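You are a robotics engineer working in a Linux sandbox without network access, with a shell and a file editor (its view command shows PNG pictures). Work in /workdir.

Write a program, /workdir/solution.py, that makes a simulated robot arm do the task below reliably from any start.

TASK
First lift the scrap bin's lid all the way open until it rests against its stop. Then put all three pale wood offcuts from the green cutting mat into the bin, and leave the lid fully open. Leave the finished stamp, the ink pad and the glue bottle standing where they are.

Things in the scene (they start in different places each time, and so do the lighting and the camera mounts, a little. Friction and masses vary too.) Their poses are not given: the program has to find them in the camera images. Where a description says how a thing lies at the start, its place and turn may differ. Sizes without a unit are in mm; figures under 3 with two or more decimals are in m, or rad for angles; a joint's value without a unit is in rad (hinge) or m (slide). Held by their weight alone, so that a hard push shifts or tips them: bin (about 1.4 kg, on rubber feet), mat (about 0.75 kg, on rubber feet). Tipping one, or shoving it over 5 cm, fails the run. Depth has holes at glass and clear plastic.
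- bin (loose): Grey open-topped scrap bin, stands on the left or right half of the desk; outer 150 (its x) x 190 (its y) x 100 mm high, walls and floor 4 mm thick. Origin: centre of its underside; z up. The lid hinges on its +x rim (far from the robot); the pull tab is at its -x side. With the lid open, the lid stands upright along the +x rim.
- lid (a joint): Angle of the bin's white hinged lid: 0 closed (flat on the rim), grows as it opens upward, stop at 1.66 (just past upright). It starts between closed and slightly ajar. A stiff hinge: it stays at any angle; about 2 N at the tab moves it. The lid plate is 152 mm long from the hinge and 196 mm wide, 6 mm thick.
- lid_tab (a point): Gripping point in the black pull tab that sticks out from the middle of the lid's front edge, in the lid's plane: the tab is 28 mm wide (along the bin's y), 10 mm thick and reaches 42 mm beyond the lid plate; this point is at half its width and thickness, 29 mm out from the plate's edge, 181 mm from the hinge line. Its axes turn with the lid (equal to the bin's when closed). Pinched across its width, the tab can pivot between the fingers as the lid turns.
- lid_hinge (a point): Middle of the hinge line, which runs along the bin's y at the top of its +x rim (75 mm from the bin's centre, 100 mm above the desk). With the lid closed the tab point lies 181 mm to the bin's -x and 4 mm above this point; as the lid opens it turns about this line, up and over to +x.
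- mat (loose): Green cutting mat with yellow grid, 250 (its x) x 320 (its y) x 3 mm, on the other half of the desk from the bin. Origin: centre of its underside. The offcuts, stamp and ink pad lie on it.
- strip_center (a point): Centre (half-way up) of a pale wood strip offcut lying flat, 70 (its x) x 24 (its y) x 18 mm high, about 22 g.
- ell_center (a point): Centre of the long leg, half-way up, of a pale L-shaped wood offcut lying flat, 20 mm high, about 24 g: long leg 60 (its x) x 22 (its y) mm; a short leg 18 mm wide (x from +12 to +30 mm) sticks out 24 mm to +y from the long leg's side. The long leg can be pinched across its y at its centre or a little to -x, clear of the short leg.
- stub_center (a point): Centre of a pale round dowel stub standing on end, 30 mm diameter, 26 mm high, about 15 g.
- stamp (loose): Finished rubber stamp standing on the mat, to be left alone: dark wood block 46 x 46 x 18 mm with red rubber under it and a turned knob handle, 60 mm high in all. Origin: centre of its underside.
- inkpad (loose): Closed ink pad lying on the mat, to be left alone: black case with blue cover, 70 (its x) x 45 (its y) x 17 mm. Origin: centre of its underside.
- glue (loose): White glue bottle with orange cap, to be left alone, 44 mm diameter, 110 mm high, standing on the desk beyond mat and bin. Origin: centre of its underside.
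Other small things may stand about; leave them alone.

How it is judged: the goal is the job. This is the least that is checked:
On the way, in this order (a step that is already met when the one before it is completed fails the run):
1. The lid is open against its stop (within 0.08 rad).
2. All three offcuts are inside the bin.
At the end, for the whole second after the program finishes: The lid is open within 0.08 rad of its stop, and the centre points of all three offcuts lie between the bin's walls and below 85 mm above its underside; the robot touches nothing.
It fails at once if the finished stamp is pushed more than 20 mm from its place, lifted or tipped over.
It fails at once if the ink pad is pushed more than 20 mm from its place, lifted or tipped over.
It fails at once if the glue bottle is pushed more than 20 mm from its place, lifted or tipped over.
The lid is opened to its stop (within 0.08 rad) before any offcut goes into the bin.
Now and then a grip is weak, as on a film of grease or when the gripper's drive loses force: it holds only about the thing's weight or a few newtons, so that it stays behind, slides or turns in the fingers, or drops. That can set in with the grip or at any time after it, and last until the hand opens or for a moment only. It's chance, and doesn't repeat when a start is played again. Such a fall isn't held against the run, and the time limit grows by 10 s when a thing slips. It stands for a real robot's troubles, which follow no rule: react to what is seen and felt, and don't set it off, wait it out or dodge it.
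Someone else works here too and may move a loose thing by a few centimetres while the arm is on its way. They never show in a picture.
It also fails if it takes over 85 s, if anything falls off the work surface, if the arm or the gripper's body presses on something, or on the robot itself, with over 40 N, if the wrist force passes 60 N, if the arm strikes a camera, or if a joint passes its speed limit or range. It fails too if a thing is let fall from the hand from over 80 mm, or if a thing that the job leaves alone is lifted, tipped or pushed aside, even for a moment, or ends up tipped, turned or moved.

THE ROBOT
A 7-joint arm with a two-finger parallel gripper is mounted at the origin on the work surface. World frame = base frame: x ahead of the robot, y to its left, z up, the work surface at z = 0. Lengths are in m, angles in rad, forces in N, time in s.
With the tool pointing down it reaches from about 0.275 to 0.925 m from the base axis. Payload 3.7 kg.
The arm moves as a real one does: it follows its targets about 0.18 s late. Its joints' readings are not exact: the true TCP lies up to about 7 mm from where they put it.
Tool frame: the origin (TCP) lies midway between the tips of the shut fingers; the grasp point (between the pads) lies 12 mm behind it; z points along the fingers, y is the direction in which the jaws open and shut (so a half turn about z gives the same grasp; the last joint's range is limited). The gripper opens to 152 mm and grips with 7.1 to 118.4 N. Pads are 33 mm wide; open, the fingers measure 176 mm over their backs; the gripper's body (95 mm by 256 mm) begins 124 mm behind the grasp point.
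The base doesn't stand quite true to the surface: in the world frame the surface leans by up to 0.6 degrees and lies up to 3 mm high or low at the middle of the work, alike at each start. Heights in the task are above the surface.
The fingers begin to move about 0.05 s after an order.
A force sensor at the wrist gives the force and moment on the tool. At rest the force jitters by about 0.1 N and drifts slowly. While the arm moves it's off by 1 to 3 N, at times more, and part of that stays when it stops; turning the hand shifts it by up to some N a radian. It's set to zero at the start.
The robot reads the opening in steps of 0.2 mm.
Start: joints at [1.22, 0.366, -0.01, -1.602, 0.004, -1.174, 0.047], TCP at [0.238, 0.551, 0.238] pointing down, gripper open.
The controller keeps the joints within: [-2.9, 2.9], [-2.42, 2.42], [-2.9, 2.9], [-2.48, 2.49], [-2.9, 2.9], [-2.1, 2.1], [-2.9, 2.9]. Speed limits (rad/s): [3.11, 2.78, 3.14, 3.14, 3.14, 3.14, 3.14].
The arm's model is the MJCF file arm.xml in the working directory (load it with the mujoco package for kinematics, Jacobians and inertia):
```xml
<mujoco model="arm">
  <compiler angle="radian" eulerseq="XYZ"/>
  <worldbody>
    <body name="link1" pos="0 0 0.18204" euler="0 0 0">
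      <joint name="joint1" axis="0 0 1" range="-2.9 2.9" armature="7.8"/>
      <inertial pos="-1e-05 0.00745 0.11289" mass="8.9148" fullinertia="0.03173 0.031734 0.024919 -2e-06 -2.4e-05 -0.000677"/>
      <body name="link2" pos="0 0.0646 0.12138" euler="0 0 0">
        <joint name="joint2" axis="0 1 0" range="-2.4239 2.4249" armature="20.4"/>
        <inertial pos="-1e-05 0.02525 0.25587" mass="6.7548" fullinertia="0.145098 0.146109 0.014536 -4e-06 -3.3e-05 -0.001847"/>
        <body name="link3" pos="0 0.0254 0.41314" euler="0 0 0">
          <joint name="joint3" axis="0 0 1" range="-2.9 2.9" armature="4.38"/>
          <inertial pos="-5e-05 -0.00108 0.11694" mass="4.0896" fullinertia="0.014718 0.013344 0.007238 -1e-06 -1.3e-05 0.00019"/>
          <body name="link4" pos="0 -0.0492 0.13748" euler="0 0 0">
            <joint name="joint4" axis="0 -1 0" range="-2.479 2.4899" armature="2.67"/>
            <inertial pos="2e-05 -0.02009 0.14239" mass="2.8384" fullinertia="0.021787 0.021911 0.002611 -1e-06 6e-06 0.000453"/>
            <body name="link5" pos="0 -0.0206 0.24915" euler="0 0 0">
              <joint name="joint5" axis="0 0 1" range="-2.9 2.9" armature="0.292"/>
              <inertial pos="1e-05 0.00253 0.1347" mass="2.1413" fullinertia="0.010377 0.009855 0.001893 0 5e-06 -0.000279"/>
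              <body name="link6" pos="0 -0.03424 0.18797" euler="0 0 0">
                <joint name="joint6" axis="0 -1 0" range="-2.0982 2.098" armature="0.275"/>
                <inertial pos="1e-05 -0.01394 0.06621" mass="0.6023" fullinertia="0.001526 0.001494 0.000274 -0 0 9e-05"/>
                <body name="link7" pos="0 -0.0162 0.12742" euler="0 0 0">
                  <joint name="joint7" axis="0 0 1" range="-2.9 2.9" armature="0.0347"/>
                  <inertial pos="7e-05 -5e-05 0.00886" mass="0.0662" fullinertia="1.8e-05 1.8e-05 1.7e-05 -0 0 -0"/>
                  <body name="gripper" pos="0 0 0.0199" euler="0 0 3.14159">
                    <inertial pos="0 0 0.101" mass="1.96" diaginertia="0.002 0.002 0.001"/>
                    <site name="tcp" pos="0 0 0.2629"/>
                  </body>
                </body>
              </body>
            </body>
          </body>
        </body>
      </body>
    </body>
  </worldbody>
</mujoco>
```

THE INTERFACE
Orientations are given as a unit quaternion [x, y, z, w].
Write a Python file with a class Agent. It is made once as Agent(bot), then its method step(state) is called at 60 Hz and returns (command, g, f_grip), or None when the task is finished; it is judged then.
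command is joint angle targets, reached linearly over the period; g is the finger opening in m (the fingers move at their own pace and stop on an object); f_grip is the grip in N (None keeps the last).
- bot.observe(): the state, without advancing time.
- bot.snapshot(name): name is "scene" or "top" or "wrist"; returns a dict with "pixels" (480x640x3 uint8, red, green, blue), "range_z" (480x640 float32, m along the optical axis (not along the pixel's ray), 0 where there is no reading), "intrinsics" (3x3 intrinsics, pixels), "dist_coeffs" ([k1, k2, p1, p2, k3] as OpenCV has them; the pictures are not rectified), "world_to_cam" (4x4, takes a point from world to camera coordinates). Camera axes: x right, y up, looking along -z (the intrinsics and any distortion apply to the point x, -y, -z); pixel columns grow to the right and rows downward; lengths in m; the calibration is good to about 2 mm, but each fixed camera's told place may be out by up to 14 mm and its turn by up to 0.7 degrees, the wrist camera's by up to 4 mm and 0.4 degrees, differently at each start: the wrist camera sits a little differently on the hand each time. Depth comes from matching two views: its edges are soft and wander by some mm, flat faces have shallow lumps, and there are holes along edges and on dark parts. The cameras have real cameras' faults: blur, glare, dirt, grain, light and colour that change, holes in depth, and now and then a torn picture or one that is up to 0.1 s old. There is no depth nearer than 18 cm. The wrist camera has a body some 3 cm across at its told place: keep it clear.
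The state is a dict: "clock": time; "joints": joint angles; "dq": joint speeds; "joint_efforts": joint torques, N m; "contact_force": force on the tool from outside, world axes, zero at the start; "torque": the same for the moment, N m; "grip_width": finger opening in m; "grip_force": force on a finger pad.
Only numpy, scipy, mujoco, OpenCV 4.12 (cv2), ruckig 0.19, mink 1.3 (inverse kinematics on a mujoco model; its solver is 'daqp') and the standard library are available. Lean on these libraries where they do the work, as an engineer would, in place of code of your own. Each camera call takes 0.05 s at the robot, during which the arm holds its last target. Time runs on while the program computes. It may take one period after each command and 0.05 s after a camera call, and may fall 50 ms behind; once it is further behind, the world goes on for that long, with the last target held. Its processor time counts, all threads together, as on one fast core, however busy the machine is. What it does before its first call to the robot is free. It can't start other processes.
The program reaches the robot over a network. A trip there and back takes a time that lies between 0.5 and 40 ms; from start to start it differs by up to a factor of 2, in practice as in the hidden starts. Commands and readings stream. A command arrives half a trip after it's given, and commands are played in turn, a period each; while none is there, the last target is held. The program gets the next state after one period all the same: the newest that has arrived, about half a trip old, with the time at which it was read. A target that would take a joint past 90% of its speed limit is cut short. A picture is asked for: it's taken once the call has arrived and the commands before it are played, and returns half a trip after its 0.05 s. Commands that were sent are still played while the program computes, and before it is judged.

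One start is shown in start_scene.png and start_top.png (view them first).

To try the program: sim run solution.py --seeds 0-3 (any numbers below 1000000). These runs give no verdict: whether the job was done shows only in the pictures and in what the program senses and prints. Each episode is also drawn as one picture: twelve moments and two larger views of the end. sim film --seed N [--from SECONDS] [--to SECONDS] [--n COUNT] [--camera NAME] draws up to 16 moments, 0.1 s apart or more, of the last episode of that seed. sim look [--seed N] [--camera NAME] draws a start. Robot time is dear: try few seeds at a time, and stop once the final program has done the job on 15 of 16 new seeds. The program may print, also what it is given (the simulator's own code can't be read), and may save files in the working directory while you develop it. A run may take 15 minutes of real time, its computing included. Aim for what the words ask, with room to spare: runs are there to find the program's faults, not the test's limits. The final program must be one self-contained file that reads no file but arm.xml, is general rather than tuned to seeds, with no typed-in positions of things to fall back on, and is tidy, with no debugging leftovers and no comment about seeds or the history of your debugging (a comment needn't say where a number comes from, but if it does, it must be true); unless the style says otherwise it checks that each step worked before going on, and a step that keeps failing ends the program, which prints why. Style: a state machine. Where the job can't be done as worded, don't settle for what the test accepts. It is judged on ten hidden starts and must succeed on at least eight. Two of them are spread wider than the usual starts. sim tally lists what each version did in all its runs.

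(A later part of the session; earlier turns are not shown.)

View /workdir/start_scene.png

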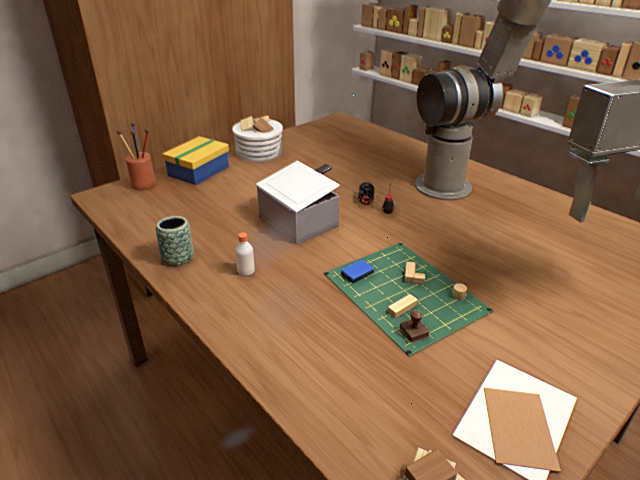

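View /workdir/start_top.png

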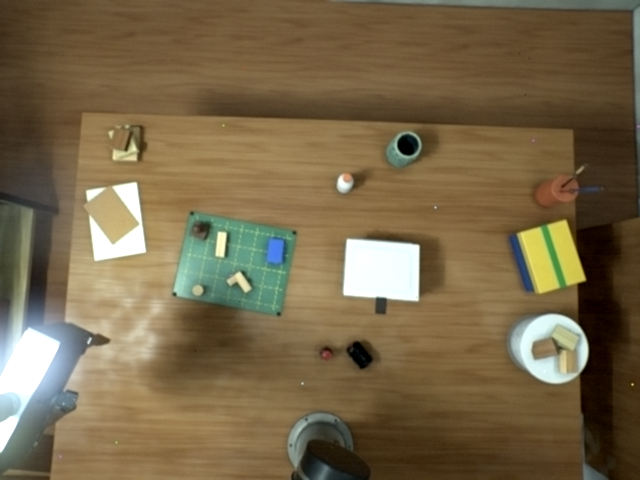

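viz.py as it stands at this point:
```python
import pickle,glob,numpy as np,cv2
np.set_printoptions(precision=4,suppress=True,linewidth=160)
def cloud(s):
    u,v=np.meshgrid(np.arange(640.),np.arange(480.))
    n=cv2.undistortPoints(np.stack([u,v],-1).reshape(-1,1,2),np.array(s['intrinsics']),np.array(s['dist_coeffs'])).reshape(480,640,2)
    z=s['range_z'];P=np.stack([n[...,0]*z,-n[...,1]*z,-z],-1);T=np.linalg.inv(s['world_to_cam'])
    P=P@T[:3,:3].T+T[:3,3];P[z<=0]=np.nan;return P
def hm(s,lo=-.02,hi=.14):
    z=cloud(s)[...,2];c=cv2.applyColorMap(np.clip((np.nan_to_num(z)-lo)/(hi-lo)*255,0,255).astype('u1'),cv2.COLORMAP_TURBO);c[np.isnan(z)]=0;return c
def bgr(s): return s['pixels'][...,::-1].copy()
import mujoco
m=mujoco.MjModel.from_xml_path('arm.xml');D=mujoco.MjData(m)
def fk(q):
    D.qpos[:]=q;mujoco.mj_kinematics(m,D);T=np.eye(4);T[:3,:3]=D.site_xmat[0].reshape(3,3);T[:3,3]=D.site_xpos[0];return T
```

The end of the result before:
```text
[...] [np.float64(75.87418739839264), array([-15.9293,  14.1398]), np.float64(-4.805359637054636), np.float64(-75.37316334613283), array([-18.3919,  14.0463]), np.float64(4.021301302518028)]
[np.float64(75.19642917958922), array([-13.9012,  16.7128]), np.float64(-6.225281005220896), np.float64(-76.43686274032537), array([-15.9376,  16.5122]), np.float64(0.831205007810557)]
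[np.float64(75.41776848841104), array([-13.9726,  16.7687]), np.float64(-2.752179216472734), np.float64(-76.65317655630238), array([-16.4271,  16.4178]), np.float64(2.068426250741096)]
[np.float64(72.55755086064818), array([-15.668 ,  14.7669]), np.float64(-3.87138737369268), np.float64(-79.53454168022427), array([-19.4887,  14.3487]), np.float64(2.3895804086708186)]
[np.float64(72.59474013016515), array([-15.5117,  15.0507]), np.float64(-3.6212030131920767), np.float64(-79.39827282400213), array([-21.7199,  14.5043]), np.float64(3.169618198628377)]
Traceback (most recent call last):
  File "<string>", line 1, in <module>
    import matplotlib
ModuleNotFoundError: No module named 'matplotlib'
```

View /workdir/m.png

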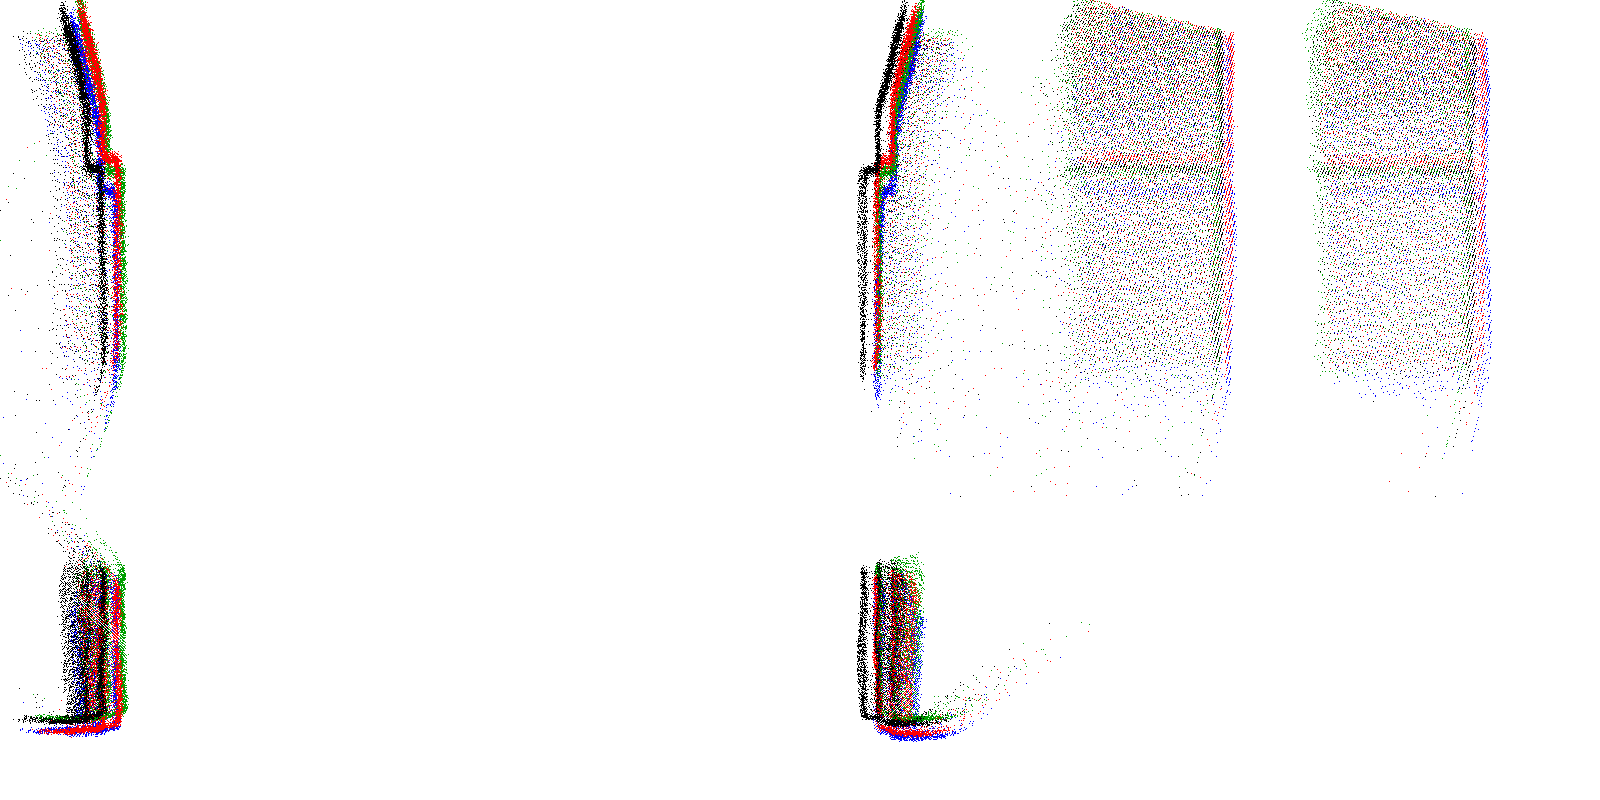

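```bash
cd /workdir; cat > solution.py <<'E'
"""Open the scrap bin's lid, then move the three offcuts from the mat into the bin.

The top camera finds the bin and the mat roughly; everything the hand touches is measured
again with the wrist camera just before. The job itself is the state machine in Agent.

A hand pose is the vector (x, y, z, yaw, lean) of the TCP. The tool points down, yaw is the
heading of its x axis (the side the wrist camera is on), and lean tips the hand's top backwards.
"""
from dataclasses import dataclass, replace

import cv2
import mink
import mujoco
import numpy as np
import ruckig
from scipy import ndimage
from scipy.optimize import least_squares
from scipy.spatial.transform import Rotation

DT = 1 / 60
UP = np.array([0.0, 0.0, 1.0, 0.0, 0.0])

# The hand.
JAW_MAX = 0.152
GRASP_DEPTH = 0.012         # grasp point behind the TCP
PAD_HALF = 0.0165
PAD_LENGTH = 0.046
EMPTY_WIDTH = 0.010         # jaws closer than this hold nothing
MAX_TWIST = 2.6             # hand yaw relative to the arm's plane

# The bin, in its own frame.
BIN_HALF = np.array([0.075, 0.095])
BIN_HEIGHT = 0.100
WALL = 0.004
HINGE = np.array([0.075, 0.0, 0.100])
LID_SIZE = np.array([0.152, 0.196])
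LID_STOP = 1.66
LID_TOLERANCE = 0.05
TAB_POINT = np.array([-0.181, 0.0, 0.004])      # from the hinge, lid closed
TAB_WIDTH = 0.028
# Plates as (centre, half size): the walls in the bin's frame, lid and tab in the lid's.
WALL_PLATES = np.array([[[s * 0.073, 0, 0.05], [0.002, 0.095, 0.05]] for s in (-1, 1)]
                       + [[[0, s * 0.093, 0.05], [0.075, 0.002, 0.05]] for s in (-1, 1)])
LID_PLATES = np.array([[[-0.076, 0, 0.004], [0.076, 0.098, 0.003]],
                       [[-0.173, 0, 0.004], [0.021, 0.014, 0.005]]])

MAT_SIZE = np.array([0.250, 0.320])
OFFCUT_COUNT = 3
OFFCUT_VOLUMES = (18.4e-6, 30.2e-6, 35.0e-6)    # stub, strip, ell

# How the work is done.
FAST, BRISK, SLOW = 0.55, 0.20, 0.06            # m/s
TAB_GRIP, OFFCUT_GRIP = 9.0, 30.0               # N
BUMP_FORCE = 7.0
LEAN = 0.18                 # keeps the wrist camera off the open lid and the bin in view
HOVER = 0.080
TRAVEL_Z = 0.165            # a carried offcut clears the rim
OVER_LID_Z = 0.330
CELL = 0.002


# ---------------------------------------------------------------------------- geometry

def wrap(angle):
    return (angle + np.pi) % (2 * np.pi) - np.pi


def rot_y(a):
    c, s = np.cos(a), np.sin(a)
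    return np.array([[c, 0, s], [0, 1, 0], [-s, 0, c]])


def rot_z(a):
    c, s = np.cos(a), np.sin(a)
    return np.array([[c, -s, 0], [s, c, 0], [0, 0, 1]])


def tool_rotation(pose):
    return rot_z(pose[3]) @ rot_y(-pose[4]) @ np.diag([1.0, -1.0, -1.0])


def make_pose(point, yaw, lean=0.0):
    """Hand pose whose yaw is unwrapped about the direction from the base to the point."""
    bearing = np.arctan2(point[1], point[0])
    return np.array([*point, bearing + wrap(yaw - bearing), lean])


def at_height(pose, z):
    return pose + UP * (z - pose[2])


def box_distances(points, boxes):
    """Distance from each point to the nearest of the boxes, given as (centre, half size)."""
    outside = np.maximum(np.abs(points[:, None] - boxes[:, 0]) - boxes[:, 1], 0)
    return np.sqrt(np.einsum("ijk,ijk->ij", outside, outside).min(axis=1))


def hand_boxes(opening):
    """Pads, fingers, body and camera in the tool frame; the last two with a safety margin."""
    half = opening / 2
    return np.array([[[0, 0, -0.025], [0.017, half + 0.013, 0.025]],
                     [[0, 0, -0.090], [0.020, half + 0.030, 0.040]],
                     [[0, 0, -0.260], [0.058, 0.138, 0.140]],
                     [[0.065, 0.008, -0.255], [0.045, 0.032, 0.045]]])


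def hand_clearance(pose, opening, obstacles):
    local = (obstacles - pose[:3]) @ tool_rotation(pose)
    return box_distances(local, hand_boxes(opening)).min(initial=1.0)


def thin_out(points, size):
    """One point per cube of the given size."""
    keys = np.floor(points / size).astype(np.int64) @ np.array([1 << 40, 1 << 20, 1])
    return points[np.unique(keys, return_index=True)[1]]


def blobs(xy, cell, min_points):
    """Index arrays of the groups of points that touch on a grid."""
    if len(xy) == 0:
        return []
    ij = ((xy - xy.min(axis=0)) / cell).astype(int)
    grid = np.zeros(ij.max(axis=0) + 1, bool)
    grid[tuple(ij.T)] = True
    labels = ndimage.label(grid, np.ones((3, 3)))[0][tuple(ij.T)]
    return [np.flatnonzero(labels == k) for k in np.flatnonzero(np.bincount(labels) >= min_points)]


def bounding_rectangle(xy):
    """Centre, (short side, long side) and heading of the short side."""
    centre, size, degrees = cv2.minAreaRect((xy * 1000).astype(np.float32))
    heading = np.radians(degrees) + (np.pi / 2 if size[0] > size[1] else 0)
    return np.array(centre) / 1000, np.sort(size) / 1000, heading


# -------------------------------------------------------------------------- perception

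@dataclass
class Desk:
    """The work surface as a frame: almost the world's, with z = 0 on the surface."""
    rotation: np.ndarray
    origin: np.ndarray

    @classmethod
    def fit(cls, points):
        points = points[np.abs(points[:, 2]) < 0.04]
        if len(points) < 500:
            return None
        points = points[::len(points) // 3000 + 1]
        design = np.c_[points[:, :2], np.ones(len(points))]
        plane = np.array([0, 0, np.median(points[:, 2])])
        for band in (0.015, 0.008, 0.005, 0.004):
            near = np.abs(design @ plane - points[:, 2]) < band
            plane = np.linalg.lstsq(design[near], points[near, 2], rcond=None)[0]
        tilt = Rotation.from_rotvec([plane[1], -plane[0], 0])
        return cls(tilt.as_matrix(), np.array([0, 0, plane[2]]))

    def from_world(self, points):
        return (points - self.origin) @ self.rotation

    def to_world(self, points):
        return points @ self.rotation.T + self.origin


@dataclass
class View:
    """One picture as coloured points, in the frame of the desk as seen in that picture."""
    desk: Desk
    eye: np.ndarray
    points: np.ndarray
    colours: np.ndarray


def is_green(colours):
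    red, green, blue = colours.T
    return (green > 1.12 * red) & (green > 0.85 * blue)


class Camera:
    def __init__(self, bot, name, stride):
        self.bot, self.name, self.stride = bot, name, stride
        self.rays = None

    def capture(self):
        """World points, their colours and the camera's place; depth edges are left out."""
        shot = self.bot.snapshot(self.name)
        depth = shot["range_z"]
        pick = np.s_[::self.stride, ::self.stride]
        if self.rays is None:
            rows, columns = np.indices(depth.shape, dtype=float)
            pixels = np.stack([columns[pick], rows[pick]], axis=-1).reshape(-1, 1, 2)
            x, y = cv2.undistortPoints(pixels, np.asarray(shot["intrinsics"]),
                                       np.asarray(shot["dist_coeffs"])).reshape(-1, 2).T
            self.rays = np.c_[x, -y, -np.ones_like(x)]
        kernel = np.ones((3, 3), np.uint8)
        step = cv2.dilate(depth, kernel) - cv2.erode(np.where(depth > 0, depth, 9), kernel)
        good = ((depth > 0) & (step < 0.04 * depth))[pick].ravel()
        to_world = np.linalg.inv(shot["world_to_cam"])
        points = (self.rays[good] * depth[pick].reshape(-1, 1)[good]) @ to_world[:3, :3].T
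        colours = shot["pixels"][pick].reshape(-1, 3)[good].astype(np.float32)
        return points + to_world[:3, 3], colours, to_world[:3, 3]


def make_view(points, colours, eye):
    desk = Desk.fit(points[~is_green(colours)])
    if desk is None:
        return None
    points = desk.from_world(points)
    keep = (points[:, 2] > -0.02) & (points[:, 2] < 0.32)
    return View(desk, desk.from_world(eye), points[keep], colours[keep])


def mounting_error(tool_points, opening):
    """Where the wrist camera sees the open finger pads, less where they are (tool frame)."""
    errors = []
    for side in (-1, 1):
        x, y, z = tool_points.T
        near = (np.abs(x) < 0.03) & (np.abs(side * y - opening / 2 - 0.004) < 0.014)
        x, y, z = tool_points[near & (z > -0.06) & (z < -0.01)].T
        face = (np.abs(x) < 0.009) & (z > -0.035)
        if face.sum() < 20:
            return None
        face_y = np.median(y[face])
        behind = side * (y - face_y)
        front = (behind > 0.002) & (x > 0.009)
        pad_end = (np.abs(x) < 0.009) & (z < -0.036) & (behind > 0.0008) & (behind < 0.0022)
        if front.sum() < 10 or pad_end.sum() < 3:
            return None
        errors.append([np.median(x[front]) - PAD_HALF, face_y - side * opening / 2,
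                       np.median(z[pad_end]) + PAD_LENGTH])
    error = np.mean(errors, axis=0)
    return error if np.abs(error).max() < 0.008 else None


@dataclass
class Bin:
    desk: Desk
    x: float
    y: float
    yaw: float
    lid: float

    def from_desk(self, points):
        return (points - [self.x, self.y, 0]) @ rot_z(self.yaw)

    def from_world(self, points):
        return self.from_desk(self.desk.from_world(points))

    def to_world(self, points):
        return self.desk.to_world(np.asarray(points) @ rot_z(self.yaw).T + [self.x, self.y, 0])

    def hand_pose(self, point):
        """The hand at a point of the bin's frame, its jaws parallel to the hinge."""
        return make_pose(self.to_world(point), self.yaw, LEAN)

    def tab_pose(self, lid):
        """The hand pose that has the tab between the pads at the given lid angle."""
        pose = self.hand_pose(HINGE + rot_y(lid) @ TAB_POINT)
        pose[:3] += GRASP_DEPTH * tool_rotation(pose)[:, 2]
        return pose

    def surface(self):
        """World points all over the walls, the lid and the tab."""
        def sample(plates):
            return np.vstack([
                centre + np.stack(np.meshgrid(*[np.linspace(-h, h, int(h / 0.006) + 2) for h in half]),
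                                  axis=-1).reshape(-1, 3) for centre, half in plates])
        lid = sample(LID_PLATES) @ rot_y(self.lid).T + HINGE
        return self.to_world(np.vstack([sample(WALL_PLATES), lid]))

    def misfit(self, points, eye):
        """Distance of desk-frame points from those faces of the bin that face the eye."""
        def to_faces(plates, local):
            faces = plates.copy()
            rows, thin = np.arange(len(plates)), plates[:, 1].argmin(axis=1)
            side = np.sign(local[0, thin] - plates[rows, 0, thin])
            faces[rows, 0, thin] += side * plates[rows, 1, thin]
            faces[rows, 1, thin] = 0
            return box_distances(local[1:], faces)
        local = self.from_desk(np.vstack([eye, points]))
        return np.minimum(to_faces(WALL_PLATES, local),
                          to_faces(LID_PLATES, (local - HINGE) @ rot_y(self.lid)))


def fit_bin(view, guess):
    """Fit place, turn and lid angle to a view. The bin may be some cm from the guess."""
    guess = replace(guess, desk=view.desk)
    raised = view.points[view.points[:, 2] > 0.045]
    local = guess.from_desk(raised)
    points = thin_out(raised[(np.abs(local[:, 0]) < 0.17) & (np.abs(local[:, 1]) < 0.15)], 0.005)
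    if len(points) < 300:
        return None
    few = points[::len(points) // 250 + 1]

    def cost(candidate, cap=0.015):
        return np.minimum(candidate.misfit(few, view.eye), cap).mean()

    def refine(start, sample, scale):
        fit = least_squares(lambda p: Bin(view.desk, *p).misfit(sample, view.eye),
                            [start.x, start.y, start.yaw, start.lid], x_scale=[1, 1, 10, 10],
                            loss="cauchy", f_scale=scale, max_nfev=25, xtol=1e-5, ftol=1e-4)
        return Bin(view.desk, *fit.x)

    shifts = np.arange(-0.045, 0.046, 0.015)
    swung = min((replace(guess, lid=a) for a in np.arange(0, LID_STOP + 0.1, 0.08)), key=cost)
    starts = [min((replace(b, x=b.x + dx, y=b.y + dy) for dx in shifts for dy in shifts), key=cost)
              for b in (guess, swung)]
    rough = min((refine(b, few, 0.008) for b in starts), key=lambda b: cost(b, 0.005))
    best = refine(rough, points[::len(points) // 1500 + 1], 0.002)
    explained = np.mean(best.misfit(points, view.eye) < 0.004)
    return best if explained > 0.7 and -0.1 < best.lid < LID_STOP + 0.1 else None


def find_bin(view):
    """The bin with its lid down: a rectangle of the lid's size at the lid's height."""
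    high = view.points[(view.points[:, 2] > 0.085) & (view.points[:, 2] < 0.2)]
    found = []
    for blob in blobs(high[:, :2], 0.005, 1500):
        xy = high[blob, :2]
        corner = xy.min(axis=0) - 0.03
        ij = ((xy - corner) / 0.004).astype(int)
        grid = np.zeros(ij.max(axis=0) + 8, bool)
        grid[tuple(ij.T)] = True
        grid = ndimage.binary_fill_holes(ndimage.binary_closing(grid, iterations=2))
        plate = np.argwhere(ndimage.binary_opening(grid, np.ones((13, 13))))    # without the tab
        if len(plate) == 0:
            continue
        centre, size, yaw = bounding_rectangle((plate + 0.5) * 0.004 + corner)
        unfilled = max(0.0, 1 - len(plate) * 0.004 ** 2 / max(size.prod(), 1e-6))
        if centre @ [np.cos(yaw), np.sin(yaw)] < 0:
            yaw += np.pi
        found.append((np.abs(size - LID_SIZE).sum() + 0.2 * unfilled, centre, wrap(yaw)))
    if not found:
        return None
    error, centre, yaw = min(found, key=lambda f: f[0])
    return fit_bin(view, Bin(view.desk, *centre, yaw, 0.0)) if error < 0.05 else None


def find_mat(view):
    """Centre and heading of the green rectangle that lies flat on the desk."""
    xy = view.points[is_green(view.colours) & (view.points[:, 2] < 0.015), :2]
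    for blob in sorted(blobs(xy, 0.008, 2000), key=len, reverse=True):
        centre, size, heading = bounding_rectangle(xy[blob])
        if np.abs(size - MAT_SIZE).max() < 0.06:
            return centre, heading
    return None


def bin_contents(view, scrap_bin):
    """World points of what lies in the bin, and its volume as seen from above."""
    local = scrap_bin.from_desk(view.points)
    inside = (np.abs(local[:, :2]) < BIN_HALF - WALL - 0.005).all(axis=1)
    local = local[inside & (local[:, 2] > WALL + 0.010) & (local[:, 2] < 0.085)]
    heights = np.zeros((60, 70))
    np.maximum.at(heights, tuple(((local[:, :2] + BIN_HALF) / 0.003).astype(int).T), local[:, 2] - WALL)
    heights = ndimage.grey_opening(heights, 3)
    cells = np.argwhere(heights > 0)
    tops = np.c_[(cells + 0.5) * 0.003 - BIN_HALF, heights[heights > 0] + WALL]
    return scrap_bin.to_world(tops), heights.sum() * 0.003 ** 2


@dataclass
class Offcut:
    outline: np.ndarray     # world xy all over its top
    floor: float            # world z of what it lies on
    height: float
    obstacles: np.ndarray   # world points of the other things near it

    @property
    def centre(self):
        return self.outline.mean(axis=0)


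def find_offcuts(view, scrap_bin):
    """Pale wooden things of an offcut's size outside the bin."""
    points, colours = view.points, view.colours
    desk_red = np.median(colours[(points[:, 2] < 0.005) & ~is_green(colours), 0])
    raised = (points[:, 2] > 0.013) & (np.abs(scrap_bin.from_desk(points)[:, :2]) > BIN_HALF + 0.006).any(axis=1)
    things, (red, green, blue) = points[raised], colours[raised].T
    pale = ((red > 0.62 * desk_red) & (red > 1.05 * blue) & (green > 0.62 * red) & (green < 1.08 * red)
            & (things[:, 2] < 0.08))
    wood = things[pale]
    offcuts = []
    for blob in blobs(wood[:, :2], 0.003, 30):
        height = np.percentile(wood[blob, 2], 80)
        top = wood[blob][wood[blob, 2] > min(height - 0.005, 0.7 * height)]
        top = thin_out(top * [1, 1, 0], CELL) + [0, 0, height]
        centre, size, _ = bounding_rectangle(top[:, :2])
        if not (0.012 < size[0] and 0.018 < size[1] < 0.15 and height > 0.015):
            continue
        distance = np.linalg.norm(things[:, :2] - centre, axis=1)
        if np.mean(pale[distance < size[0] / 2]) < 0.6:
            continue
        around = points[(np.linalg.norm(points[:, :2] - centre, axis=1) < size[1] / 2 + 0.015)
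                        & (points[:, 2] < 0.010), 2]
        floor = np.percentile(around, 60) if len(around) else 0.004
        others = thin_out(things[distance < 0.25], 0.005)
        others = others[(KDTree(top[:, :2]).query(others[:, :2])[0] > 0.006) | (others[:, 2] > height + 0.015)]
        offcuts.append(Offcut(view.desk.to_world(top)[:, :2], view.desk.to_world(np.r_[centre, floor])[2],
                              height - floor, view.desk.to_world(others)))
    return offcuts


# ---------------------------------------------------------------------------- planning

@dataclass
class Grasp:
    pose: np.ndarray
    width: float
    opening: float

    @property
    def hover(self):
        return self.pose + HOVER * UP


def pinches(offcut):
    """Ways to pinch an offcut between parallel faces, as (centre, hand yaw, width)."""
    _, size, heading = bounding_rectangle(offcut.outline)
    radius = np.linalg.norm(offcut.outline - offcut.centre, axis=1).max()
    is_round = size[1] < 0.04 and size[0] > 0.85 * size[1] and radius < 0.6 * size[1]
    for yaw in heading + np.arange(0, np.pi - 0.01, np.pi / (12 if is_round else 2)):
        axes = rot_z(yaw)[:2, :2]
        along, across = ((offcut.outline - offcut.centre) @ axes).T
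        options = []
        for shift in np.arange(-0.024, 0.025, 0.002):
            if shift - 0.012 < along.min() or shift + 0.012 > along.max():
                if abs(shift) > 0.001:
                    continue
            low, high = np.percentile(across[np.abs(along - shift) < PAD_HALF + 0.006], [1, 99])
            options.append((high - low + 0.5 * abs(shift), shift, low, high))
        _, shift, low, high = min(options)
        yield offcut.centre + axes @ [shift, (low + high) / 2], yaw, high - low


def plan_grasp(offcut, scrap_bin, hand_yaw):
    """The best grasp that keeps the hand clear of everything else, or None."""
    obstacles = np.vstack([offcut.obstacles, scrap_bin.surface()])
    obstacles = obstacles[np.linalg.norm(obstacles[:, :2] - offcut.centre, axis=1) < 0.24]
    tip_z = offcut.floor + max(0.005, offcut.height - 0.022)
    options = []
    for centre, heading, width in pinches(offcut):
        for yaw in (heading, heading + np.pi):
            for lean in (0.0, 0.25, -0.25):
                pose = make_pose([*centre, tip_z + PAD_HALF * abs(lean)], yaw, lean)
                if abs(pose[3] - np.arctan2(centre[1], centre[0])) > MAX_TWIST:
                    continue
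                turning = abs(pose[3] - hand_yaw) + abs(pose[3] - scrap_bin.yaw)
                for spare in (0.030, 0.016):
                    cost = 60 * width + 0.3 * turning + 4 * abs(lean) + 60 * (0.030 - spare)
                    options.append((cost, Grasp(pose, width, width + spare)))
    best, best_cost = None, np.inf
    for cost, grasp in sorted(options, key=lambda o: o[0]):
        if cost >= best_cost:
            break
        room = min(hand_clearance(grasp.pose, grasp.opening, obstacles),
                   hand_clearance(grasp.hover, grasp.opening, obstacles))
        cost += 300 * max(0.0, 0.016 - room)
        if room > 0.003 and grasp.opening < JAW_MAX and cost < best_cost:
            best, best_cost = grasp, cost
    return best


def plan_drop(scrap_bin, contents, width):
    """The hand pose that sets an offcut down lowest in the bin, away from walls and contents."""
    reach = max(0.0, BIN_HALF[1] - WALL - width / 2 - 0.048)
    x, y, z = scrap_bin.from_world(contents).T
    options = []
    for place in np.linspace(-reach, reach, 7):
        below = (np.abs(x) < 0.055) & (np.abs(y - place) < width / 2 + 0.024)
        level = z[below].max(initial=WALL)
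        options.append((round(level, 2) - 0.01 * abs(place), place, level))
    _, place, level = min(options)
    return scrap_bin.hand_pose([0.0, place, level + 0.018])


def plan_route(start, goal, opening, scrap_bin):
    """Waypoints from start to goal that keep the hand off the lid: straight, in front or above."""
    obstacles = thin_out(scrap_bin.surface(), 0.015)

    def clearance(pose):
        return hand_clearance(pose, opening, obstacles)

    def in_front(pose):
        back = max(0.0, scrap_bin.from_world(pose[:3])[0] + 0.09)
        return pose - back * np.r_[np.cos(scrap_bin.yaw), np.sin(scrap_bin.yaw), 0, 0, 0]

    first, last = (at_height(p, max(p[2], TRAVEL_Z)) for p in (start, goal))
    needed = max(0.002, min(0.025, clearance(first) - 0.004, clearance(last) - 0.004))
    for middle in ([], [in_front(first)], [in_front(last)], [in_front(first), in_front(last)]):
        route = [first, *middle, last]
        if all(clearance(pose) > needed for a, b in zip(route, route[1:]) for pose in np.linspace(a, b, 16)):
            return route + [goal]
    return [at_height(start, OVER_LID_Z), at_height(goal, OVER_LID_Z), goal]


# ------------------------------------------------------------------------------ motion

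class Arm:
    """Turns hand poses into joint commands. Its moves are generators of one command a period."""

    def __init__(self, state):
        self.model = mujoco.MjModel.from_xml_path("arm.xml")
        self.data = mujoco.MjData(self.model)
        self.state = state
        self.configuration = mink.Configuration(self.model, np.array(state["joints"]))
        self.reach_task = mink.FrameTask("tcp", "site", position_cost=1.0, orientation_cost=0.5)
        self.posture_task = mink.PostureTask(self.model, cost=[0, 0, 0.003, 0, 0.003, 0, 0])
        self.posture_task.set_target(np.zeros(7))
        self.limits = [mink.ConfigurationLimit(self.model, min_distance_from_limits=0.03),
                       mink.VelocityLimit(self.model, {f"joint{i}": 2.4 for i in range(1, 8)})]
        self.pose = self.measured_pose()
        self.opening, self.grip = JAW_MAX, OFFCUT_GRIP

    @property
    def force(self):
        return np.array(self.state["contact_force"])

    @property
    def width(self):
        return self.state["grip_width"]

    def tool_frame(self):
        self.data.qpos[:] = self.state["joints"]
        mujoco.mj_kinematics(self.model, self.data)
        site = self.data.site("tcp")
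        return site.xmat.reshape(3, 3).copy(), site.xpos.copy()

    def measured_pose(self):
        rotation, position = self.tool_frame()
        return make_pose(position, np.arctan2(rotation[1, 0], rotation[0, 0]), np.arcsin(rotation[2, 0]))

    def command(self, pose):
        self.pose = np.array(pose)
        self.reach_task.set_target(mink.SE3.from_rotation_and_translation(
            mink.SO3.from_matrix(tool_rotation(pose)), self.pose[:3]))
        velocity = mink.solve_ik(self.configuration, [self.reach_task, self.posture_task], DT, "daqp",
                                 damping=1e-4, limits=self.limits)
        self.configuration.integrate_inplace(velocity, DT)
        return self.configuration.q, self.opening, self.grip

    @staticmethod
    def profile(start, goal, speeds):
        """Jerk-limited samples of the straight line from start to goal."""
        request = ruckig.InputParameter(1)
        request.current_position, request.target_position = [0.0], [1.0]
        spans = np.maximum(np.abs(np.subtract(goal, start)), 1e-6)
        top_speeds, accelerations = np.array(speeds).T
        request.max_velocity = [min(20.0, (top_speeds / spans).min())]
        request.max_acceleration = [min(200.0, (accelerations / spans).min())]
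        request.max_jerk = [10 * request.max_acceleration[0]]
        trajectory = ruckig.Trajectory(1)
        ruckig.Ruckig(1).calculate(request, trajectory)
        for t in np.arange(DT, trajectory.duration + DT, DT):
            yield start + (goal - start) * trajectory.at_time(min(t, trajectory.duration))[0][0]

    def move(self, goal, speed=FAST, stop=None):
        """Move in a straight line. Returns False if the stop condition ended the move early."""
        if np.abs(goal - self.pose).max() < 1e-4:
            return True
        for pose in self.profile(self.pose, goal, [(speed, 1.6)] * 3 + [(1.5, 5.0), (0.8, 3.0)]):
            if stop and stop():
                return False
            yield self.command(pose)
        return True

    def wait(self, seconds):
        for _ in range(round(seconds / DT)):
            yield self.command(self.pose)

    def settle(self, stop=None):
        """Wait until the arm stands still. Returns False if the stop condition came first."""
        still = 0
        for _ in range(90):
            if stop and stop():
                return False
            still = still + 1 if np.abs(self.state["dq"]).max() < 0.015 else 0
            if still > 5:
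                break
            yield self.command(self.pose)
        return True

    def descend(self, goal, slow_part):
        """Go down to the goal, slowly at the end. On a bump, back off and return False."""
        force = self.force

        def bumped():
            return self.force[2] - force[2] > BUMP_FORCE

        gate = at_height(goal, min(self.pose[2], goal[2] + slow_part))
        if ((yield from self.move(gate, BRISK, bumped)) and (yield from self.move(goal, SLOW, bumped))
                and (yield from self.settle(bumped))):
            return True
        self.pose = at_height(self.pose, self.measured_pose()[2] + 0.004)
        yield from self.wait(0.3)
        return False

    def jaws(self, opening, grip=None, each_period=None):
        """Order an opening and wait until the fingers have reached it or stopped."""
        self.opening, self.grip = opening, grip or self.grip
        widths = []
        while len(widths) < 180 and abs(self.width - opening) > 0.002:
            widths.append(self.width)
            if len(widths) > 18 and np.ptp(widths[-8:]) < 0.0005:
                break
            yield self.command(self.pose + (each_period() if each_period else 0))


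def give_way(force, direction):
    """One period's sidestep along a direction, away from a force that exceeds sensor error."""
    push = force @ direction
    excess = np.sign(push) * np.clip(abs(push) - 2.0, 0, 10)
    return np.r_[direction * excess * 0.0008 * DT, 0, 0]


# ----------------------------------------------------------------------- state machine

class Failure(Exception):
    pass


class Agent:
    """Each state is a generator that yields commands and returns the next state (None: done).

    survey -> check_lid -> grip_tab -> swing_lid -> leave_lid -> check_lid (until it is open)
    -> search -> aim -> pick -> carry -> release -> check_bin -> aim ... -> done
    """

    def __init__(self, bot):
        self.arm = Arm(bot.observe())
        self.top_camera = Camera(bot, "top", 1)
        self.wrist_camera = Camera(bot, "wrist", 2)
        self.mounting = np.zeros(3)
        self.bin = self.mat = self.clutter = None
        self.pending = []           # offcuts seen outside the bin
        self.target = self.grasp = self.lost_at = None
        self.contents, self.volume, self.binned = np.zeros((0, 3)), 0.0, 0
        self.setbacks = {}
        self.commands = self.run()

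    def step(self, state):
        self.arm.state = state
        return next(self.commands, None)

    def run(self):
        state = self.survey
        try:
            while state:
                state = yield from state()
            self.say("done: the lid is open and the offcuts are in the bin")
        except Failure as reason:
            self.say(f"giving up: {reason}")
            yield from self.arm.move(at_height(self.arm.pose, max(self.arm.pose[2], TRAVEL_Z)), BRISK)
        yield from self.arm.settle()

    # Helpers.

    def say(self, text):
        print(f"[{self.arm.state['clock']:5.1f} s] {text}")

    def setback(self, what, allowed=4):
        """Count a failed step; one that keeps failing ends the program."""
        self.setbacks[what] = self.setbacks.get(what, 0) + 1
        if self.setbacks[what] > allowed:
            raise Failure(f"{what} ({self.setbacks[what]} times)")
        self.say(what)

    def travel(self, goal, stop=None):
        opening = max(self.arm.width, self.arm.opening)
        for pose in plan_route(self.arm.pose, goal, opening, self.bin):
            if not (yield from self.arm.move(pose, FAST, stop)):
                return False
        return True

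    def look(self):
        """A wrist view from rest, without the hand and what it holds."""
        while True:
            yield from self.arm.settle()
            points, colours, eye = self.wrist_camera.capture()
            rotation, position = self.arm.tool_frame()
            shift = rotation @ self.mounting
            x, y, z = ((points - shift - position) @ rotation).T
            half = self.arm.width / 2
            hand = (np.abs(x) < 0.03) & (np.abs(np.abs(y) - half - 0.015) < 0.028) & (z < 0.02)
            if self.arm.opening == 0:
                hand |= (np.abs(x) < 0.06) & (np.abs(y) < half + 0.04) & (z < 0.045)
            view = make_view(points[~hand] - shift, colours[~hand], eye - shift)
            if view:
                return view
            self.setback("the wrist camera does not see the desk")

    def look_at_bin(self):
        """Measure the bin anew. Returns the view and how far the bin is from where it was."""
        while True:
            view = yield from self.look()
            seen = fit_bin(view, self.bin)
            if seen:
                moved = np.linalg.norm(seen.tab_pose(seen.lid)[:3] - self.bin.tab_pose(self.bin.lid)[:3])
                self.bin = seen
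                return view, moved
            self.setback("the wrist view does not match the bin", 6)

    def offcuts_in(self, view):
        """The offcuts in a view. Whatever stood off the mat at the start is not one."""
        return [offcut for offcut in find_offcuts(view, self.bin)
                if self.clutter.query(offcut.centre)[0] > 0.02]

    def over_bin(self):
        return self.bin.hand_pose([-0.05, 0.0, TRAVEL_Z])

    def dropped(self):
        return self.arm.width < EMPTY_WIDTH

    # States.

    def survey(self):
        """Find bin and mat from above, and check the wrist camera against the fingers."""
        yield from self.arm.wait(DT)
        view = make_view(*self.top_camera.capture())
        self.bin, self.mat = (find_bin(view), find_mat(view)) if view else (None, None)
        if self.bin is None or self.mat is None:
            self.setback("the top camera does not show the bin and the mat", 8)
            return self.survey
        centre, heading = self.mat
        raised = view.points[view.points[:, 2] > 0.02]
        off_mat = (np.abs((raised[:, :2] - centre) @ rot_z(heading)[:2, :2]) > MAT_SIZE / 2 + 0.02).any(axis=1)
        off_bin = (np.abs(self.bin.from_desk(raised)[:, :2]) > [0.14, 0.12]).any(axis=1)
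        self.clutter = KDTree(thin_out(raised[off_mat & off_bin], 0.01)[:, :2])
        rotation, position = self.arm.tool_frame()
        errors = [mounting_error((self.wrist_camera.capture()[0] - position) @ rotation, self.arm.width)
                  for _ in range(3)]
        errors = [error for error in errors if error is not None]
        if errors:
            self.mounting = np.median(errors, axis=0)
        return self.check_lid

    def check_lid(self):
        """Measure the lid's angle from outside its sweep."""
        self.arm.opening = JAW_MAX
        yield from self.travel(self.bin.hand_pose([-0.10, 0.0, 0.27]))
        yield from self.look_at_bin()
        self.say(f"lid at {self.bin.lid:.2f} rad")
        if self.bin.lid > LID_STOP - LID_TOLERANCE:
            return self.search
        self.setbacks["pulls"] = self.setbacks.get("pulls", 0) + 1
        if self.setbacks["pulls"] > 5:
            raise Failure("the lid does not come to its stop")
        return self.grip_tab

    def grip_tab(self):
        arm = self.arm
        arm.opening = 0.09
        while True:
            hover = self.bin.tab_pose(self.bin.lid) + 0.055 * UP
            yield from arm.move(at_height(arm.pose, max(arm.pose[2], hover[2])))
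            yield from arm.move(hover)
            _, moved = yield from self.look_at_bin()
            if moved < 0.012:
                break
            self.setback("the bin has moved")
        arm.opening = TAB_WIDTH + 0.03
        if not (yield from arm.descend(self.bin.tab_pose(self.bin.lid), 0.03)):
            self.setback("bumped on the way to the tab")
            return self.leave_lid
        force, across = arm.force, tool_rotation(arm.pose)[:, 1]
        yield from arm.jaws(0.0, TAB_GRIP, lambda: give_way(arm.force - force, across))
        if abs(arm.width - TAB_WIDTH) > 0.005:
            self.setback("missed the tab")
            return self.leave_lid
        self.free_force = force
        return self.swing_lid

    def swing_lid(self):
        """Take the tab along its arc, giving way to forces that do not turn the lid."""
        arm = self.arm
        offset = arm.pose - self.bin.tab_pose(self.bin.lid)
        across = tool_rotation(arm.pose)[:, 1]
        near_stop = max(self.bin.lid, LID_STOP - 0.15)
        for start, goal, speed in ((self.bin.lid, near_stop, 0.55), (near_stop, LID_STOP + 0.02, 0.12)):
            for angle in arm.profile(start, goal, [(speed, 1.0)]):
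                if arm.width < TAB_WIDTH - 0.006:
                    self.setback("the tab slipped out of the fingers")
                    return self.leave_lid
                force = arm.force - self.free_force
                if np.linalg.norm(force) > 25:
                    self.setback("the lid resists")
                    return self.leave_lid
                outward = rot_z(self.bin.yaw) @ rot_y(angle) @ [-1.0, 0.0, 0.0]
                offset += give_way(force, across) + give_way(force, outward)
                self.bin.lid = min(angle, LID_STOP)
                yield arm.command(self.bin.tab_pose(angle) + offset)
        yield from arm.settle()
        return self.leave_lid

    def leave_lid(self):
        yield from self.arm.jaws(TAB_WIDTH + 0.03)
        yield from self.arm.move(at_height(self.arm.pose, OVER_LID_Z), BRISK)
        return self.check_lid

    def search(self):
        """Look for offcuts from above: where one was lost, on the mat, then around the bin."""
        self.arm.opening = JAW_MAX
        mat, scrap_bin = self.mat[0], np.array([self.bin.x, self.bin.y])
        places = [mat] if self.lost_at is None else [self.lost_at, mat]
        places += [scrap_bin + [0.05, 0], (mat + scrap_bin) / 2 - [0.12, 0], mat + [0.15, 0]]
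        for place in places:
            yield from self.travel(make_pose([place[0] - 0.07, place[1], OVER_LID_Z], 0.0))
            view = yield from self.look()
            self.pending = self.offcuts_in(view)
            if self.pending:
                self.lost_at = None
                self.say(f"{len(self.pending)} offcut(s) in sight")
                return self.aim
        self.setback("no offcut to be seen outside the bin", 1)
        return self.check_bin

    def aim(self):
        """Hover over the offcut that is best to grasp until it is seen right below the hand."""
        arm = self.arm
        plans = [(offcut, plan_grasp(offcut, self.bin, arm.pose[3])) for offcut in self.pending]
        plans = [plan for plan in plans if plan[1]]
        if not plans:
            self.setback("no room for the fingers around any offcut", 2)
            return self.search
        self.target, self.grasp = min(plans, key=lambda plan: plan[1].width + 0.01 * abs(plan[1].pose[3] - arm.pose[3]))
        self.pending = [offcut for offcut in self.pending if offcut is not self.target]
        arm.opening = JAW_MAX
        yield from self.travel(self.grasp.hover)
        while True:
            view = yield from self.look()
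            seen = [offcut for offcut in self.offcuts_in(view)
                    if np.linalg.norm(offcut.centre - self.target.centre) < 0.06]
            if not seen:
                self.setback("the offcut is not where it was")
                return self.search
            self.target = min(seen, key=lambda offcut: np.linalg.norm(offcut.centre - self.target.centre))
            self.grasp = plan_grasp(self.target, self.bin, arm.pose[3])
            if self.grasp is None:
                self.setback("no room for the fingers around the offcut")
                return self.aim if self.pending else self.search
            change = self.grasp.hover - arm.pose
            if np.linalg.norm(change[:2]) < 0.015 and np.abs(change[3:]).max() < 0.3:
                return self.pick
            self.setback("the offcut needs another approach", 8)
            if np.abs(change[3:]).max() < 0.3:
                yield from arm.move(self.grasp.hover)
            else:
                yield from self.travel(self.grasp.hover)

    def pick(self):
        arm, grasp = self.arm, self.grasp
        arm.opening = grasp.opening
        yield from arm.move(grasp.hover)
        yield from arm.jaws(grasp.opening)
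        if (yield from arm.descend(grasp.pose, 0.03)):
            yield from arm.jaws(0.0, OFFCUT_GRIP)
            if abs(arm.width - grasp.width) < 0.010 and not self.dropped():
                yield from arm.move(at_height(arm.pose, TRAVEL_Z), 0.35, self.dropped)
                if not self.dropped():
                    return self.carry
            self.setback("the fingers do not hold the offcut", 6)
            yield from arm.jaws(grasp.opening)
        else:
            self.setback("bumped on the way to the offcut")
        yield from arm.move(at_height(arm.pose, max(arm.pose[2], grasp.hover[2])), BRISK)
        self.pending.append(self.target)
        return self.aim

    def carry(self):
        """Bring the offcut over the bin and measure the bin again."""
        yield from self.travel(self.over_bin(), self.dropped)
        while not self.dropped():
            view, moved = yield from self.look_at_bin()
            if moved < 0.02:
                self.contents, _ = bin_contents(view, self.bin)
                break
            self.setback("the bin has moved")
            yield from self.arm.move(self.over_bin(), BRISK)
        if not self.dropped():
            return self.release
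        self.setback("the offcut slipped out of the fingers")
        self.lost_at = self.arm.measured_pose()[:2]
        near_bin = np.linalg.norm(self.lost_at - [self.bin.x, self.bin.y]) < 0.16
        return self.check_bin if near_bin else self.search

    def release(self):
        """Lower the offcut to just above what lies in the bin, or until it touches, and let go."""
        arm = self.arm
        goal = plan_drop(self.bin, self.contents, arm.width)
        yield from arm.move(at_height(goal, arm.pose[2]))
        yield from arm.descend(goal, 0.025)
        if self.bin.from_world(arm.pose[:3])[2] > 0.075:
            self.setback("bumped on the way into the bin")
            yield from arm.move(at_height(arm.pose, TRAVEL_Z), BRISK)
            return self.carry
        yield from arm.jaws(arm.width + 0.016)
        yield from arm.move(at_height(arm.pose, TRAVEL_Z), 0.35)
        self.lost_at = arm.pose[:2]
        return self.check_bin

    def check_bin(self):
        """See whether the bin's contents have grown and the lid is still open."""
        self.arm.opening = JAW_MAX
        yield from self.travel(self.over_bin())
        view, _ = yield from self.look_at_bin()
        self.contents, volume = bin_contents(view, self.bin)
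        gain, self.volume = volume - self.volume, volume
        arrived = gain > min(OFFCUT_VOLUMES) / 2
        if arrived:
            self.binned += 2 if gain > 1.5 * max(OFFCUT_VOLUMES) else 1
            self.lost_at = None
        self.say(f"{self.binned} in the bin ({volume * 1e6:.0f} cm3), lid at {self.bin.lid:.2f} rad")
        if self.bin.lid < LID_STOP - LID_TOLERANCE:
            return self.check_lid
        if self.binned >= OFFCUT_COUNT and not self.pending:
            return None
        return self.aim if self.pending and arrived else self.search
E
sed -i 's/^from scipy.spatial.transform import Rotation/from scipy.spatial import KDTree\nfrom scipy.spatial.transform import Rotation/' solution.py
cat > devtail.py <<'E'

import pickle as _pk, time as _t
_Base=Agent
class _Bot:
    def __init__(s,bot,o): s.b=bot; s.o=o
    def observe(s): return s.b.observe()
    def snapshot(s,n):
        r=s.b.snapshot(n); o=s.o
        o._shots.append(dict(name=n,shot=r,state=o.arm.state,opening=o.arm.opening,mounting=o.mounting.copy(),st=o._st,bin=None if o.bin is None else (o.bin.x,o.bin.y,o.bin.yaw,o.bin.lid)))
        return r
class Agent(_Base):
    def __init__(s,bot):
        s._shots=[];s._log=[];s._st='';s._tr=[]
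        for n in 'survey check_lid grip_tab swing_lid leave_lid search aim pick carry release check_bin'.split():
            def mk(n,f):
                def g():
                    s._st=n; s._tr.append(f"{n}@{s.arm.state['clock']:.1f}")
                    return (yield from f())
                return g
            setattr(s,n,mk(n,getattr(s,n)))
        super().__init__(_Bot(bot,s))
        s._f=f'data/run_{_t.time_ns()%10**13//10**5}.pkl'; print(s._f)
    def _save(s):
        print(' '.join(s._tr)); print('mount',np.round(s.mounting*1000,1))
        _pk.dump(dict(shots=s._shots,log=s._log),open(s._f,'wb'))
    def step(s,st):
        try:
            r=super().step(st)
            if s._st in STOP_AT: r=None
        except Exception:
            import traceback; traceback.print_exc(); print(traceback.format_exc()); r=None
        s._log.append((s._st,st,s.arm.pose.copy(),s.arm.opening,None if s.bin is None else s.bin.lid))
        if r is None: s._save()
        return r
E
cat > mk.sh <<'E'
(cat solution.py; echo "STOP_AT=($1)"; cat devtail.py) > dev.py
E
cat > t0.py <<'E'
from viz import *
import solution as S,time
class B:
    def __init__(s,x): s.x=x
    def snapshot(s,n): return s.x
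for f in sorted(glob.glob('data/start*')):
  d=pickle.load(open(f,'rb'));T=fk(d['state']['joints'])
  for k in ('','2'):
    t=time.process_time();v=S.make_view(*S.Camera(B(d['top'+k]),'top',1).capture());b=S.find_bin(v);mt=S.find_mat(v)
    print(np.array([b.x,b.y,b.yaw,b.lid]) if b else None,mt,time.process_time()-t)
    print('  ',S.mounting_error((S.Camera(B(d['wrist'+k]),'w',2).capture()[0]-T[:3,3])@T[:3,:3],.1525))
E
python t0.py
```

```text
[ 0.5673  0.1631 -0.2168  0.0849] (array([ 0.5436, -0.2288]), np.float64(2.9988967539578217)) 0.78167293
   [-0.0002 -0.0006  0.0043]
[ 0.5673  0.1631 -0.2189  0.0865] (array([ 0.5433, -0.2287]), np.float64(3.000909704267758)) 0.568755855
   [-0.0002 -0.0006  0.0045]
[ 0.5602  0.2289 -0.1976  0.1991] (array([ 0.5764, -0.1274]), np.float64(2.9707291648983256)) 0.6753341499999999
   [-0.0031  0.0003  0.0003]
[ 0.5619  0.2305 -0.1924  0.1938] (array([ 0.5758, -0.1273]), np.float64(2.962165237780958)) 0.5807865989999996
   [-0.003   0.0002  0.0003]
[ 0.6303 -0.1683  0.0539  0.0651] (array([0.6142, 0.2032]), np.float64(3.010878848334306)) 0.7260554800000003
   [-0.0004 -0.0006 -0.0019]
[ 0.6298 -0.1683  0.0475  0.0674] (array([0.6144, 0.2029]), np.float64(3.0075550901358326)) 0.6119532660000004
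   [-0.0004 -0.0006 -0.0023]
[ 0.5847 -0.0938  0.2314  0.1802] (array([0.5801, 0.3225]), np.float64(3.103103451093477)) 0.622210484
   [-0.0025 -0.0035 -0.0002]
[ 0.5833 -0.0928  0.2321  0.1767] (array([0.5801, 0.3234]), np.float64(3.101825932718566)) 0.6827361830000003
   [-0.0024 -0.0035  0.    ]
```

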